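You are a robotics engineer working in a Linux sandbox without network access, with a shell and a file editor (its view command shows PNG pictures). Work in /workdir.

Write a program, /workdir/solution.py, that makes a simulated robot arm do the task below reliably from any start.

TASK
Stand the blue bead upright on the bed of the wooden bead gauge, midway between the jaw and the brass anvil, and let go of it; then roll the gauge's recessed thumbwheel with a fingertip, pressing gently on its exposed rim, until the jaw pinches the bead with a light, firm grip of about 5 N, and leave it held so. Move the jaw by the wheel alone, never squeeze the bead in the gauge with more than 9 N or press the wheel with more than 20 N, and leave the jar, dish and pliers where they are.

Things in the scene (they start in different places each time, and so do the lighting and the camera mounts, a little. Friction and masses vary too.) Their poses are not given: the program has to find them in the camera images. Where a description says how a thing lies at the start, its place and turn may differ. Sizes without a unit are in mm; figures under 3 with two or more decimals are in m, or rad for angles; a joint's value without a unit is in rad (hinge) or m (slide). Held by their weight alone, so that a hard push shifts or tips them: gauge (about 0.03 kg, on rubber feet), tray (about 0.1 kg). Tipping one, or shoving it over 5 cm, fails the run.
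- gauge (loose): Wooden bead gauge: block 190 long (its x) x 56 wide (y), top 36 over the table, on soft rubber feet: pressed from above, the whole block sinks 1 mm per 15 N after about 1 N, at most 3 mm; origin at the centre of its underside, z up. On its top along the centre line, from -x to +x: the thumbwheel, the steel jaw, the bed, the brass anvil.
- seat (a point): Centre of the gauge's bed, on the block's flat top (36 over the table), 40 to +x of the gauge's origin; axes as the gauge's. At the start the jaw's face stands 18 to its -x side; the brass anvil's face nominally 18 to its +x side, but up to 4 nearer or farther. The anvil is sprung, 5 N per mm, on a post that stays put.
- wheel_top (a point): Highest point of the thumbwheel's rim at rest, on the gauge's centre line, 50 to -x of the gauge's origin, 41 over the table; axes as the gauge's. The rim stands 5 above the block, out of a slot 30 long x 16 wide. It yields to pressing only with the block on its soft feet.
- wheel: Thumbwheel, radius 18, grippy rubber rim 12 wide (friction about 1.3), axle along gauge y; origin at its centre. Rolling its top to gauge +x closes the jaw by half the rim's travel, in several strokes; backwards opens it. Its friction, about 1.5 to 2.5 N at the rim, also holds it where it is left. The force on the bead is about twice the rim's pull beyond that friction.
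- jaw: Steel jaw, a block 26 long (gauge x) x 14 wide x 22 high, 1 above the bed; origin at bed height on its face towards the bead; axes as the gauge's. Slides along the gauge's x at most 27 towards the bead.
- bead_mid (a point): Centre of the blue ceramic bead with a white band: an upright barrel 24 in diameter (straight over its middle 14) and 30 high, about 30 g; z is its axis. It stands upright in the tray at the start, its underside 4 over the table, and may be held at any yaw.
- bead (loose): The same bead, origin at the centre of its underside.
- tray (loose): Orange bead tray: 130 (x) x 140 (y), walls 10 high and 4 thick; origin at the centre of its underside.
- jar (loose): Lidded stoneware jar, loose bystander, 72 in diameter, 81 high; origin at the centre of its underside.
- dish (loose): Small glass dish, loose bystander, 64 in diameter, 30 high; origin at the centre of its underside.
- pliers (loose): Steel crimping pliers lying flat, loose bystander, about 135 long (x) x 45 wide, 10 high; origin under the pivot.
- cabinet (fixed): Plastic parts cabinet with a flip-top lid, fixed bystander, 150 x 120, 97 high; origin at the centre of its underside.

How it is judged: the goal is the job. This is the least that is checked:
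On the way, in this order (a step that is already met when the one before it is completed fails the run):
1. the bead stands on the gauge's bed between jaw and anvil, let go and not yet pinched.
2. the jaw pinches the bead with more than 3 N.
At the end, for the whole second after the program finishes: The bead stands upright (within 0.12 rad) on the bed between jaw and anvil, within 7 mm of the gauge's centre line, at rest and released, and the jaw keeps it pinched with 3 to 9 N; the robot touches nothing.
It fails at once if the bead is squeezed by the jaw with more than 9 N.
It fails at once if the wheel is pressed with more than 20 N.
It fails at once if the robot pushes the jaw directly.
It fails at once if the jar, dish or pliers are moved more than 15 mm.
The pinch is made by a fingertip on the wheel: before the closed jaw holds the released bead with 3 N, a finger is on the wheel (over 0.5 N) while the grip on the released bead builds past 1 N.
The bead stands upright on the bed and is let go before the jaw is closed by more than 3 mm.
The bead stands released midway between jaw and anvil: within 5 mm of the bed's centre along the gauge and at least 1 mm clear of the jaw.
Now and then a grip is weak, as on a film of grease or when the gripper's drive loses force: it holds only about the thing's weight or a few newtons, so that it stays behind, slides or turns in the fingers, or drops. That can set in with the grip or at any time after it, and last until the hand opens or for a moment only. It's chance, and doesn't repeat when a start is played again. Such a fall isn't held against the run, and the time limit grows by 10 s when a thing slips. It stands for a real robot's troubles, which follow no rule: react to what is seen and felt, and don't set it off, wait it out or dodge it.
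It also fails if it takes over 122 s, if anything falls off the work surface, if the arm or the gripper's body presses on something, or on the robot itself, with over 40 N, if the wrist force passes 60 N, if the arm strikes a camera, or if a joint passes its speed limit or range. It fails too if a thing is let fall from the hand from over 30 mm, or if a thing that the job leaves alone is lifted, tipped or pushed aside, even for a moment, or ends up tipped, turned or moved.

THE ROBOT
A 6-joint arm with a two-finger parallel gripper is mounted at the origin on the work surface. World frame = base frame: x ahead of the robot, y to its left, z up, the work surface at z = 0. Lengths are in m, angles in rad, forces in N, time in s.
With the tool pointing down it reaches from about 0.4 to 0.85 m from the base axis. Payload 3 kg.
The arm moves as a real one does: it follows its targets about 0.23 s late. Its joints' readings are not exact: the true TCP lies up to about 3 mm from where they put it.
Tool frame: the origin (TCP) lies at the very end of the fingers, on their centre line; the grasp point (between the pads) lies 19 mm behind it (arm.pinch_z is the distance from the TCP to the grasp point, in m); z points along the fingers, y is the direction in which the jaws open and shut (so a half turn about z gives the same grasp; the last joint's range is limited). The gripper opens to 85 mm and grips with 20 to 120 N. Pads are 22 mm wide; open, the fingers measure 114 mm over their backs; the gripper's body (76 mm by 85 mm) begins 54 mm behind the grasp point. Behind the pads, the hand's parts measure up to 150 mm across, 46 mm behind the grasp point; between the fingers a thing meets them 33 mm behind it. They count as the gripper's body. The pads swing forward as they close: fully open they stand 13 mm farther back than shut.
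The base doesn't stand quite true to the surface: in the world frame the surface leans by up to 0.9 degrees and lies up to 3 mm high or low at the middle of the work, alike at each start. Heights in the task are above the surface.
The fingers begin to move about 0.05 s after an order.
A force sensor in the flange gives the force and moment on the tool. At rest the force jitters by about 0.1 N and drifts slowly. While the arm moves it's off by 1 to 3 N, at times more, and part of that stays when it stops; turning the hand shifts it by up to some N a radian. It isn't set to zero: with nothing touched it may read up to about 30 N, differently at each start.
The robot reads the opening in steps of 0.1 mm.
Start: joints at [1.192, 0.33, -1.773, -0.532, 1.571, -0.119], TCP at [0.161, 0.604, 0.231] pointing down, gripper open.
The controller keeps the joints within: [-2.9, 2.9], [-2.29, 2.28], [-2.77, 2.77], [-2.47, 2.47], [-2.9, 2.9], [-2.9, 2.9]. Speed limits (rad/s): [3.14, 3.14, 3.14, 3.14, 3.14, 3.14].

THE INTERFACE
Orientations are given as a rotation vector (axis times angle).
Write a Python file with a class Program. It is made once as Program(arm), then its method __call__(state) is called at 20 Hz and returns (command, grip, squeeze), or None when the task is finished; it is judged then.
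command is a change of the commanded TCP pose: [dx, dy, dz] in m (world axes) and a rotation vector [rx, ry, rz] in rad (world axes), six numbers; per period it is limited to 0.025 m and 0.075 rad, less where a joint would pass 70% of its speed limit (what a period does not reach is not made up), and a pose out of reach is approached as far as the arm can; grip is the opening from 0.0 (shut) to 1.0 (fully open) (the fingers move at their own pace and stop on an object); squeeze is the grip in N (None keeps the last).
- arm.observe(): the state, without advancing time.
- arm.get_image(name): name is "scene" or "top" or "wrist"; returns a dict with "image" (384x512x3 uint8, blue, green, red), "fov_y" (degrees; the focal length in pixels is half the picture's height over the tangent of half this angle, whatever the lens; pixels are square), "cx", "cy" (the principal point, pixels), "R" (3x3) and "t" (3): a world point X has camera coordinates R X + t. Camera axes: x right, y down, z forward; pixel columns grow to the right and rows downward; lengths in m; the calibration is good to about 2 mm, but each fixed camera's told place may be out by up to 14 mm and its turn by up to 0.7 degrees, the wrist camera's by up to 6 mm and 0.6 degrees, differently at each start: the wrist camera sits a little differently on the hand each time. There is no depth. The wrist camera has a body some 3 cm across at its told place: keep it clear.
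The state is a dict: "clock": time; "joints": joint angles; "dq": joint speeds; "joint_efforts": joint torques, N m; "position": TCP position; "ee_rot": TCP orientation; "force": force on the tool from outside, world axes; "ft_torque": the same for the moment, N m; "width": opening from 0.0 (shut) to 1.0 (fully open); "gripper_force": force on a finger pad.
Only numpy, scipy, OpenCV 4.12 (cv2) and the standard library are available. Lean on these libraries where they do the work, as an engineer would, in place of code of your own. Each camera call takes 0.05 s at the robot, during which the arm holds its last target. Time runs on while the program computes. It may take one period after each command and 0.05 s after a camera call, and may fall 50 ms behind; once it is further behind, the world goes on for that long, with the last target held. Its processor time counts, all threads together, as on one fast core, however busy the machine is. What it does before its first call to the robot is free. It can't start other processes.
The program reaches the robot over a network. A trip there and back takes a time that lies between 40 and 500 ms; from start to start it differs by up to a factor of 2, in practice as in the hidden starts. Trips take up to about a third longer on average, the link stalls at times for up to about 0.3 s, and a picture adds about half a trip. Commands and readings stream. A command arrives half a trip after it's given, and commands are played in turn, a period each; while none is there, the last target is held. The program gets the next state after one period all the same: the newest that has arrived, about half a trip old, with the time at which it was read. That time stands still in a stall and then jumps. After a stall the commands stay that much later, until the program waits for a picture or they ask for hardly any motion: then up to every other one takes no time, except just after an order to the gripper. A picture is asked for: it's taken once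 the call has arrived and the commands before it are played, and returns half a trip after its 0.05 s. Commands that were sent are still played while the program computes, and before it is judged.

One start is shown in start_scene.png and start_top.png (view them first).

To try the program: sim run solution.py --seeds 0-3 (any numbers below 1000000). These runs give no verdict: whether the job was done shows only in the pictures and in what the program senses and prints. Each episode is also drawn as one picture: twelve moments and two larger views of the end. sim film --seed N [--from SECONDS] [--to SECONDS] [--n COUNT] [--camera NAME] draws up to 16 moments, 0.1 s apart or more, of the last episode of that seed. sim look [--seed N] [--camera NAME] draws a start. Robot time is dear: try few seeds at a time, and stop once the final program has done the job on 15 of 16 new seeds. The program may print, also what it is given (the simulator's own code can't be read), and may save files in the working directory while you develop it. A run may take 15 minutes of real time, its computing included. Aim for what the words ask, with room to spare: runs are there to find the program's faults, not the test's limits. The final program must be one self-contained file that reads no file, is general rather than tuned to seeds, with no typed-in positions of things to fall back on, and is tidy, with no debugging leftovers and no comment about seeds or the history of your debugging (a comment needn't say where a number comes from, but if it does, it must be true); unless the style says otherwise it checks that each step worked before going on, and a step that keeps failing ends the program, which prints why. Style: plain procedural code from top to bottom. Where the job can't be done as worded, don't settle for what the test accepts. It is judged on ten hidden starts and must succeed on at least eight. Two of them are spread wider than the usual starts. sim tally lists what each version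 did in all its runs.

View /workdir/start_scene.png

View /workdir/start_top.png

```bash
cd /workdir; ls -la; sim --help; sim run --help; sim look --help; sim film --help; nproc; python3 -V
```

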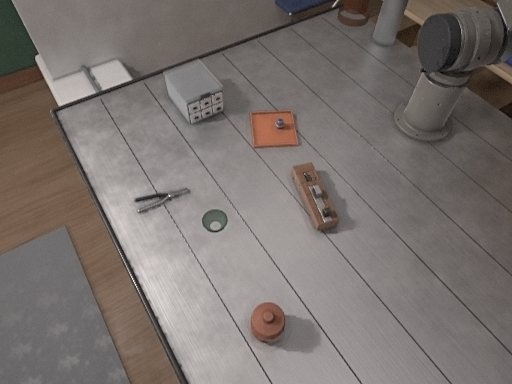

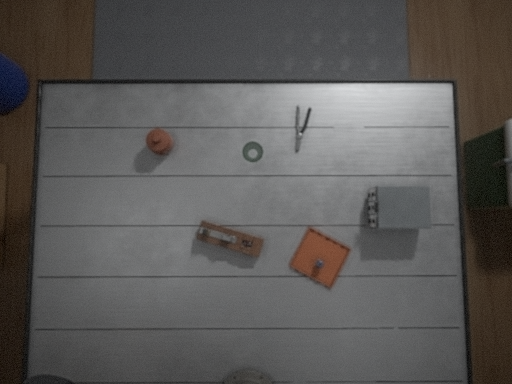

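```text
total 524
drwxr-xr-x  3 agent agent   4096 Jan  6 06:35 .
drwxr-xr-x 23 root  root    4096 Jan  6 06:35 ..
drwxr-xr-x  2 agent agent   4096 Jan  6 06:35 pics
-rw-r--r--  1 agent agent 265267 Jan  1  1970 start_scene.png
-rw-r--r--  1 agent agent 255079 Jan  1  1970 start_top.png
usage: sim [-h] {run,look,film,tally} ...

positional arguments:
  {run,look,film,tally}

options:
  -h, --help            show this help message and exit
usage: sim run [-h] [--seeds SEEDS] [--film] program

positional arguments:
  program

options:
  -h, --help     show this help message and exit
  --seeds SEEDS
  --film
usage: sim look [-h] [--seed SEED] [--camera CAMERA]

options:
  -h, --help       show this help message and exit
  --seed SEED
  --camera CAMERA
usage: sim film [-h] [--seed SEED] [--from START] [--to STOP] [--n N]
                [--camera CAMERA]

options:
  -h, --help       show this help message and exit
  --seed SEED
  --from START
  --to STOP
  --n N
  --camera CAMERA
4
Python 3.13.15
```

```bash
cd /workdir; for s in 0 1 2 3; do sim look --seed $s; done; sim look --seed 0 --camera wrist; ls pics; sim tally
```

```text
picture: /workdir/pics/look_1.png
picture: /workdir/pics/look_2.png
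picture: /workdir/pics/look_3.png
picture: /workdir/pics/look_4.png
picture: /workdir/pics/look_5.png
look_1.png
look_2.png
look_3.png
look_4.png
look_5.png
no runs yet
```

```bash
cd /workdir; python3 -c "
import cv2,numpy as np
im=[cv2.imread(f'pics/look_{i}.png') for i in range(1,6)]
print([i.shape for i in im])
cv2.imwrite('m.png',np.vstack([np.hstack(im[:2]),np.hstack(im[2:4])]))
"
```

View /workdir/m.png

View /workdir/pics/look_5.png

```text
[(384, 512, 3), (384, 512, 3), (384, 512, 3), (384, 512, 3), (384, 512, 3)]
```

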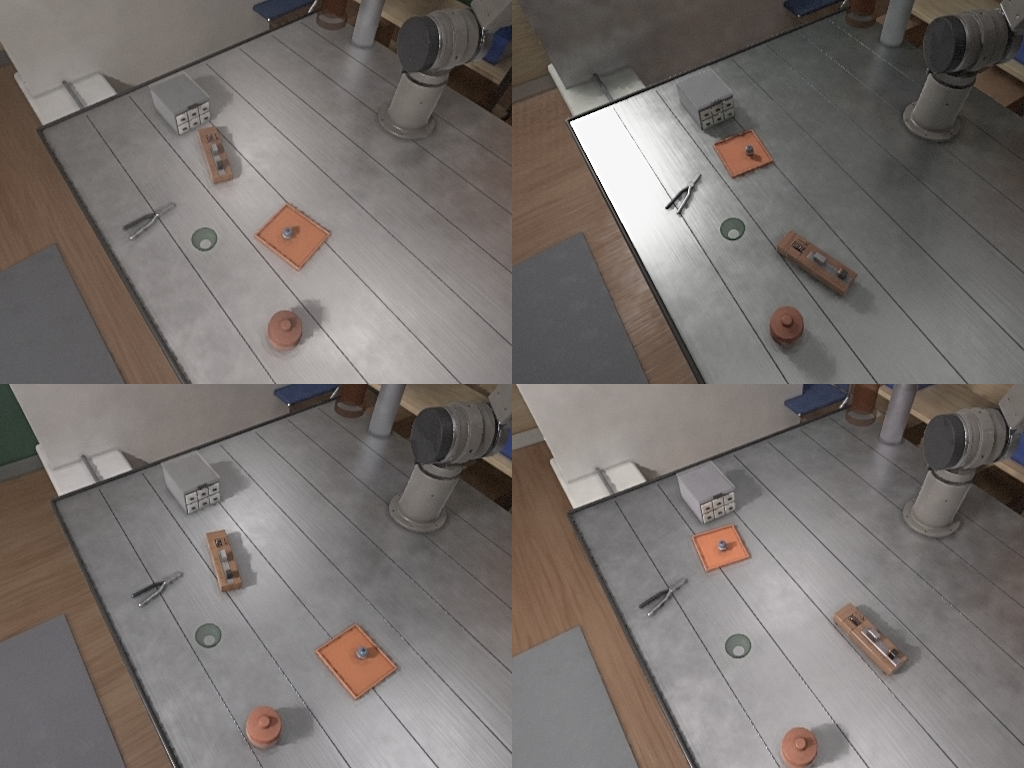

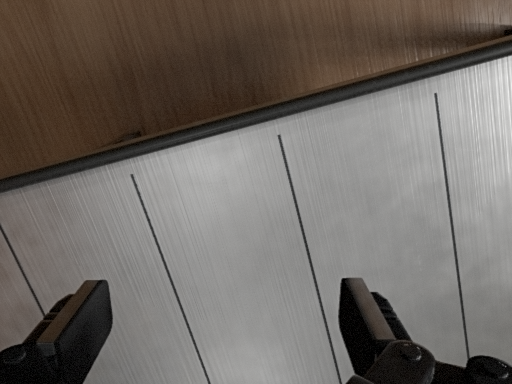

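```bash
cd /workdir; mkdir -p d; cat > probe0.py <<'E'
import numpy as np, pickle, time, os
from scipy.spatial.transform import Rotation as Rot
np.set_printoptions(precision=4,suppress=True)
class Program:
    def __init__(s,arm):
        s.arm=arm
    def __call__(s,st):
        print(st, s.arm.pinch_z, [a for a in dir(s.arm) if a[0]!='_'])
        out={}
        for n in ('scene','top','wrist'):
            im=s.arm.get_image(n); out[n]=im
            print(n,{k:v for k,v in im.items() if k!='image'}, -np.array(im['R']).T@im['t'], s.arm.observe()['clock'])
        R=Rot.from_rotvec(st['ee_rot']).as_matrix()
        print(R); print(R.T@(-np.array(im['R']).T@im['t']-st['position'])); print(R.T@np.array(im['R']).T)
        pickle.dump(out,open('d/p0_%d.pkl'%len(os.listdir('d')),'wb'))
        return None
E
sim run probe0.py --seeds 0; for s in 0 1 2 3 4 5 6 7 8 9 10 11; do sim look --seed $s --camera top; done
```

```text
seed 0: ran (3.49 s)
  peaks (forces smoothed over 0.04 s; joint_speed as a share of its limit): {'wrist_N': 0.02, 'joint_speed': 0.0}
  printed:
    {'clock': 0.0, 'joints': array([ 1.1919,  0.3304, -1.7733, -0.5317,  1.5708, -0.119 ]), 'dq': array([ 0.0014, -0.0009, -0.0025, -0.0007, -0.002 ,  0.0003]), 'joint_efforts': array([  0.2002, -49.3438,  22.9658,  -5.6534,   0.0051,   0.0053]), 'position': array([0.1606, 0.6038, 0.2307]), 'ee_rot': array([ 2.4901,  1.9145, -0.0016]), 'force': array([  4.3104,   7.6537, -12.7796]), 'ft_torque': array([ 0.196 , -0.2548, -0.085 ]), 'gripper_force': 0.0, 'width': 0.9998126463700234} 0.0187 ['PlanningError', 'get_image', 'observe', 'pinch_z']
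    scene {'fov_y': 53.42620668699939, 'cx': 250.66895923141834, 'cy': 192.9094654628144, 'R': array([[-0.8015,  0.5979,  0.0076],
           [ 0.4858,  0.6584, -0.5749],
           [-0.3487, -0.4571, -0.8182]]), 't': array([ 0.4815, -0.2244,  1.2073])} [0.9159 0.4117 0.8552] 0.5417
    top {'fov_y': 51.747704850373104, 'cx': 258.0193457463868, 'cy': 188.75268943400246, 'R': array([[ 0.0054, -1.    , -0.0002],
           [-0.9953, -0.0053, -0.0969],
           [ 0.0969,  0.0008, -0.9953]]), 't': array([-0.0366,  0.5936,  1.1568])} [ 0.4789 -0.0343  1.2089] 1.2333
    wrist {'fov_y': 52.43970839411073, 'cx': 253.61569833525294, 'cy': 196.4440905824017, 'R': array([[ 0.9663, -0.2576, -0.0006],
           [-0.245 , -0.9199,  0.3063],
           [-0.0794, -0.2958, -0.9519]]), 't': array([-0.0123,  0.5541,  0.5703])} [0.193  0.6752 0.3732] 1.9583
    [[ 0.257   0.9664 -0.0004]
     [ 0.9664 -0.257  -0.0011]
     [-0.0012 -0.0001 -1.    ]]
    [ 0.0772  0.013  -0.1426]
    [[-0.0006 -0.9523 -0.3051]
     [ 1.     -0.0004 -0.0006]
     [ 0.0005 -0.3051  0.9523]]
1 run
picture: /workdir/pics/look_6.png
picture: /workdir/pics/look_7.png
picture: /workdir/pics/look_8.png
picture: /workdir/pics/look_9.png
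picture: /workdir/pics/look_10.png
picture: /workdir/pics/look_11.png
picture: /workdir/pics/look_12.png
picture: /workdir/pics/look_13.png
picture: /workdir/pics/look_14.png
picture: /workdir/pics/look_15.png
picture: /workdir/pics/look_16.png
picture: /workdir/pics/look_17.png
```

```bash
cd /workdir; python3 -c "
import cv2,numpy as np
im=[cv2.imread(f'pics/look_{i}.png') for i in range(6,18)]
cv2.imwrite('m.png',np.vstack([np.hstack(im[i:i+3]) for i in range(0,12,3)]))
"
```

View /workdir/m.png

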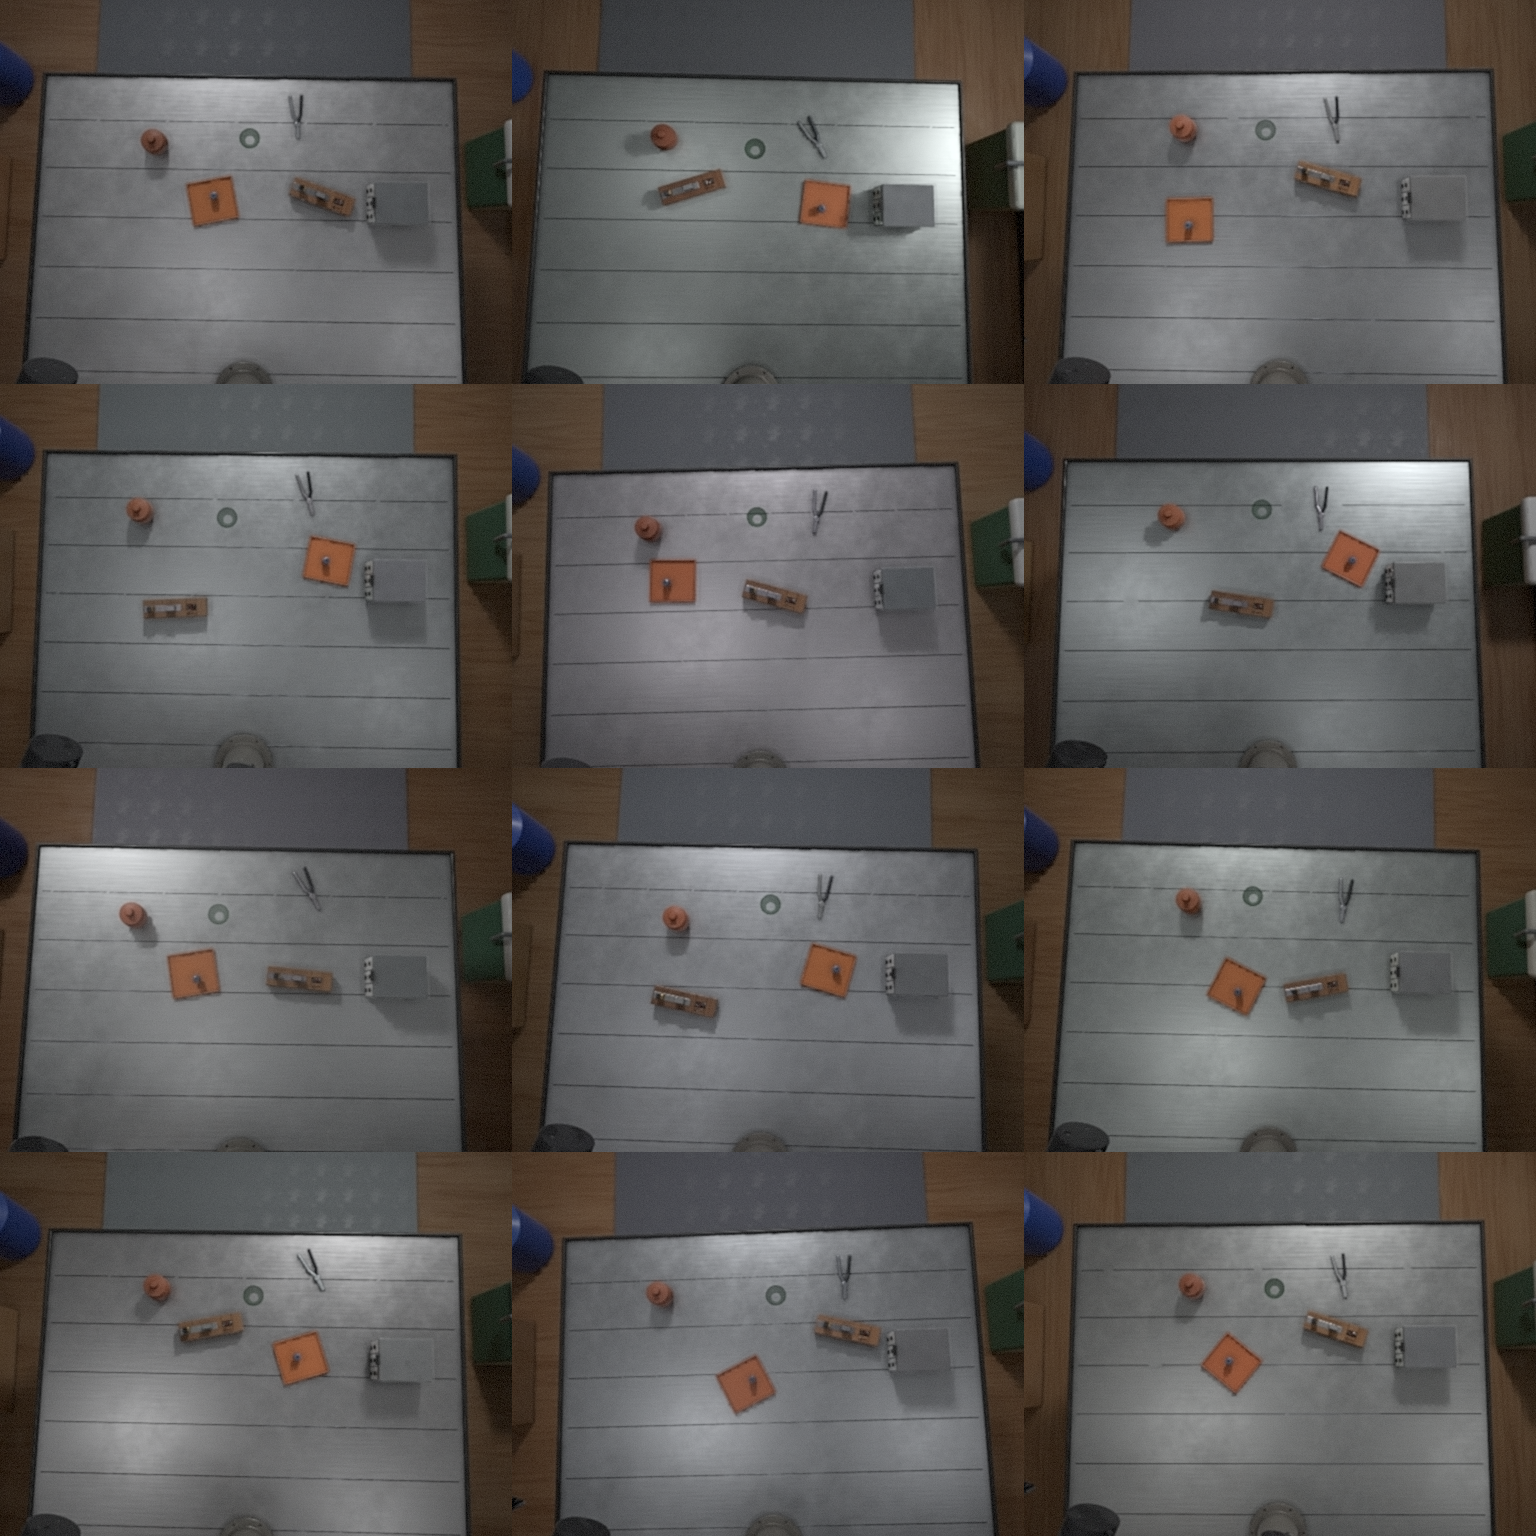

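```bash
cd /workdir; cat > common.py <<'E'
import numpy as np, cv2, pickle, os
from scipy.spatial.transform import Rotation as Rot
np.set_printoptions(precision=4,suppress=True,linewidth=160)
def K(im):
    f=192/np.tan(np.radians(im['fov_y'])/2)
    return np.array([[f,0,im['cx']],[0,f,im['cy']],[0,0,1]])
def proj(im,X):
    p=(np.asarray(X)@np.array(im['R']).T+im['t'])@K(im).T
    return p[...,:2]/p[...,2:]
def coarse(im):
    xs=np.arange(0.25,0.9,0.002); ys=np.arange(-0.5,0.5,0.002)
    X,Y=np.meshgrid(xs,ys); uv=proj(im,np.dstack([X,Y,0*X+0.02])).astype('f4')
    r=cv2.GaussianBlur(cv2.remap(im['image'],uv,None,cv2.INTER_LINEAR).astype('f4'),(0,0),1)
    m=((r[...,2]-r[...,0])/(r[...,2]+r[...,0]+10)>0.13).astype('u1')
    m=cv2.morphologyEx(m,cv2.MORPH_CLOSE,np.ones((5,5)))
    out={}
    for c in cv2.findContours(m,cv2.RETR_EXTERNAL,cv2.CHAIN_APPROX_SIMPLE)[0]:
        (cx,cy),(w,h),a=cv2.minAreaRect(c)
        if w<h: w,h,a=h,w,a+90
        w*=2;h*=2
        p=np.array([0.25+cx*.002,-0.5+cy*.002])
        if 165<w<230 and 40<h<90: out['gauge']=(p,np.radians(a%180))
        if 115<w<170 and 115<h<170: out['tray']=(p,np.radians(a))
    return out
def down(yaw):
    c,s=np.cos(yaw),np.sin(yaw)
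    return Rot.from_matrix([[c,s,0],[s,-c,0],[0,0,-1]])
class Base:
    def __init__(s,arm):
        s.arm=arm; s.g=None; s.log=[]; s.ims=[]; s.grip=1.0; s.sq=20
    def __call__(s,st):
        s.st=st
        if s.g is None:
            s.p=np.array(st['position']); s.r=Rot.from_rotvec(st['ee_rot']); s.g=s.run()
        s.log.append(dict(st,cmd=s.p.copy(),grip=s.grip))
        try: d=next(s.g)
        except StopIteration:
            pickle.dump((s.log,s.ims),open('d/%s_%d.pkl'%(s.name,len(os.listdir('d'))),'wb')); return None
        if d is None: d=np.zeros(6)
        s.p=s.p+d[:3]; s.r=Rot.from_rotvec(d[3:])*s.r
        return d,s.grip,s.sq
    def move(s,p,r=None,v=0.25,w=0.9):
        dp=np.array(p)-s.p; dr=np.zeros(3) if r is None else (r*s.r.inv()).as_rotvec()
        n=int(max(np.linalg.norm(dp)/v,np.linalg.norm(dr)/w,0.2)*1.5*20)+1
        u=np.linspace(0,1,n+1); u=np.diff(u*u*(3-2*u))
        for k in u: yield np.r_[dp,dr]*k
    def wait(s,t):
        for i in range(int(t*20)): yield None
    def snap(s,tag,n='wrist'):
        im=s.arm.get_image(n); im['tag']=tag; im['st']=s.arm.observe(); im['cmd']=s.p.copy(); s.ims.append(im); return im
E
cat > p1.py <<'E'
class Program(Base):
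    name='p1'
    def run(s):
        o=coarse(s.snap('top','top')); print(o); s.snap('scene','scene')
        g,a=o['gauge']; t,_=o['tray']; u=np.array([np.cos(a),np.sin(a)])
        for off,z in ((-0.02,0.18),(-0.05,0.10),(0.03,0.10),(0.04,0.075)):
            yield from s.move([*(g+off*u),z],down(a)); yield from s.wait(0.8); s.snap('g')
        yield from s.move([*(g),0.13]); 
        yield from s.move([*(g),0.13],down(a-1.5)); yield from s.wait(0.8); s.snap('g')
        s.grip=0
        yield from s.move([*(t),0.13],down(a)); yield from s.wait(0.8); s.snap('t')
        s.grip=1
        yield from s.move([*(t),0.07],down(a)); yield from s.wait(0.8); s.snap('t')
E
cat common.py p1.py > probe1.py; sim run probe1.py --seeds 0-1; ls d
```

```text
seed 0: ran (26.77 s)
  peaks (forces smoothed over 0.04 s; joint_speed as a share of its limit): {'wrist_N': 1.29, 'joint_speed': 0.28}
  printed:
    {'tray': (array([0.5584, 0.1049]), np.float64(1.763497087279498)), 'gauge': (array([ 0.5714, -0.2267]), np.float64(1.222025421486757))}
seed 1: ran (23.61 s)
  peaks (forces smoothed over 0.04 s; joint_speed as a share of its limit): {'wrist_N': 1.29, 'joint_speed': 0.41}
  printed:
    {'gauge': (array([0.5888, 0.1976]), np.float64(1.8925468662621194)), 'tray': (array([ 0.5451, -0.1963]), np.float64(1.4601391871829597))}
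seed 0 drawn, picture: /workdir/pics/film_3_0.png
seed 1 drawn, picture: /workdir/pics/film_3_1.png
2 run
p0_0.pkl
p1_1.pkl
p1_2.pkl
```

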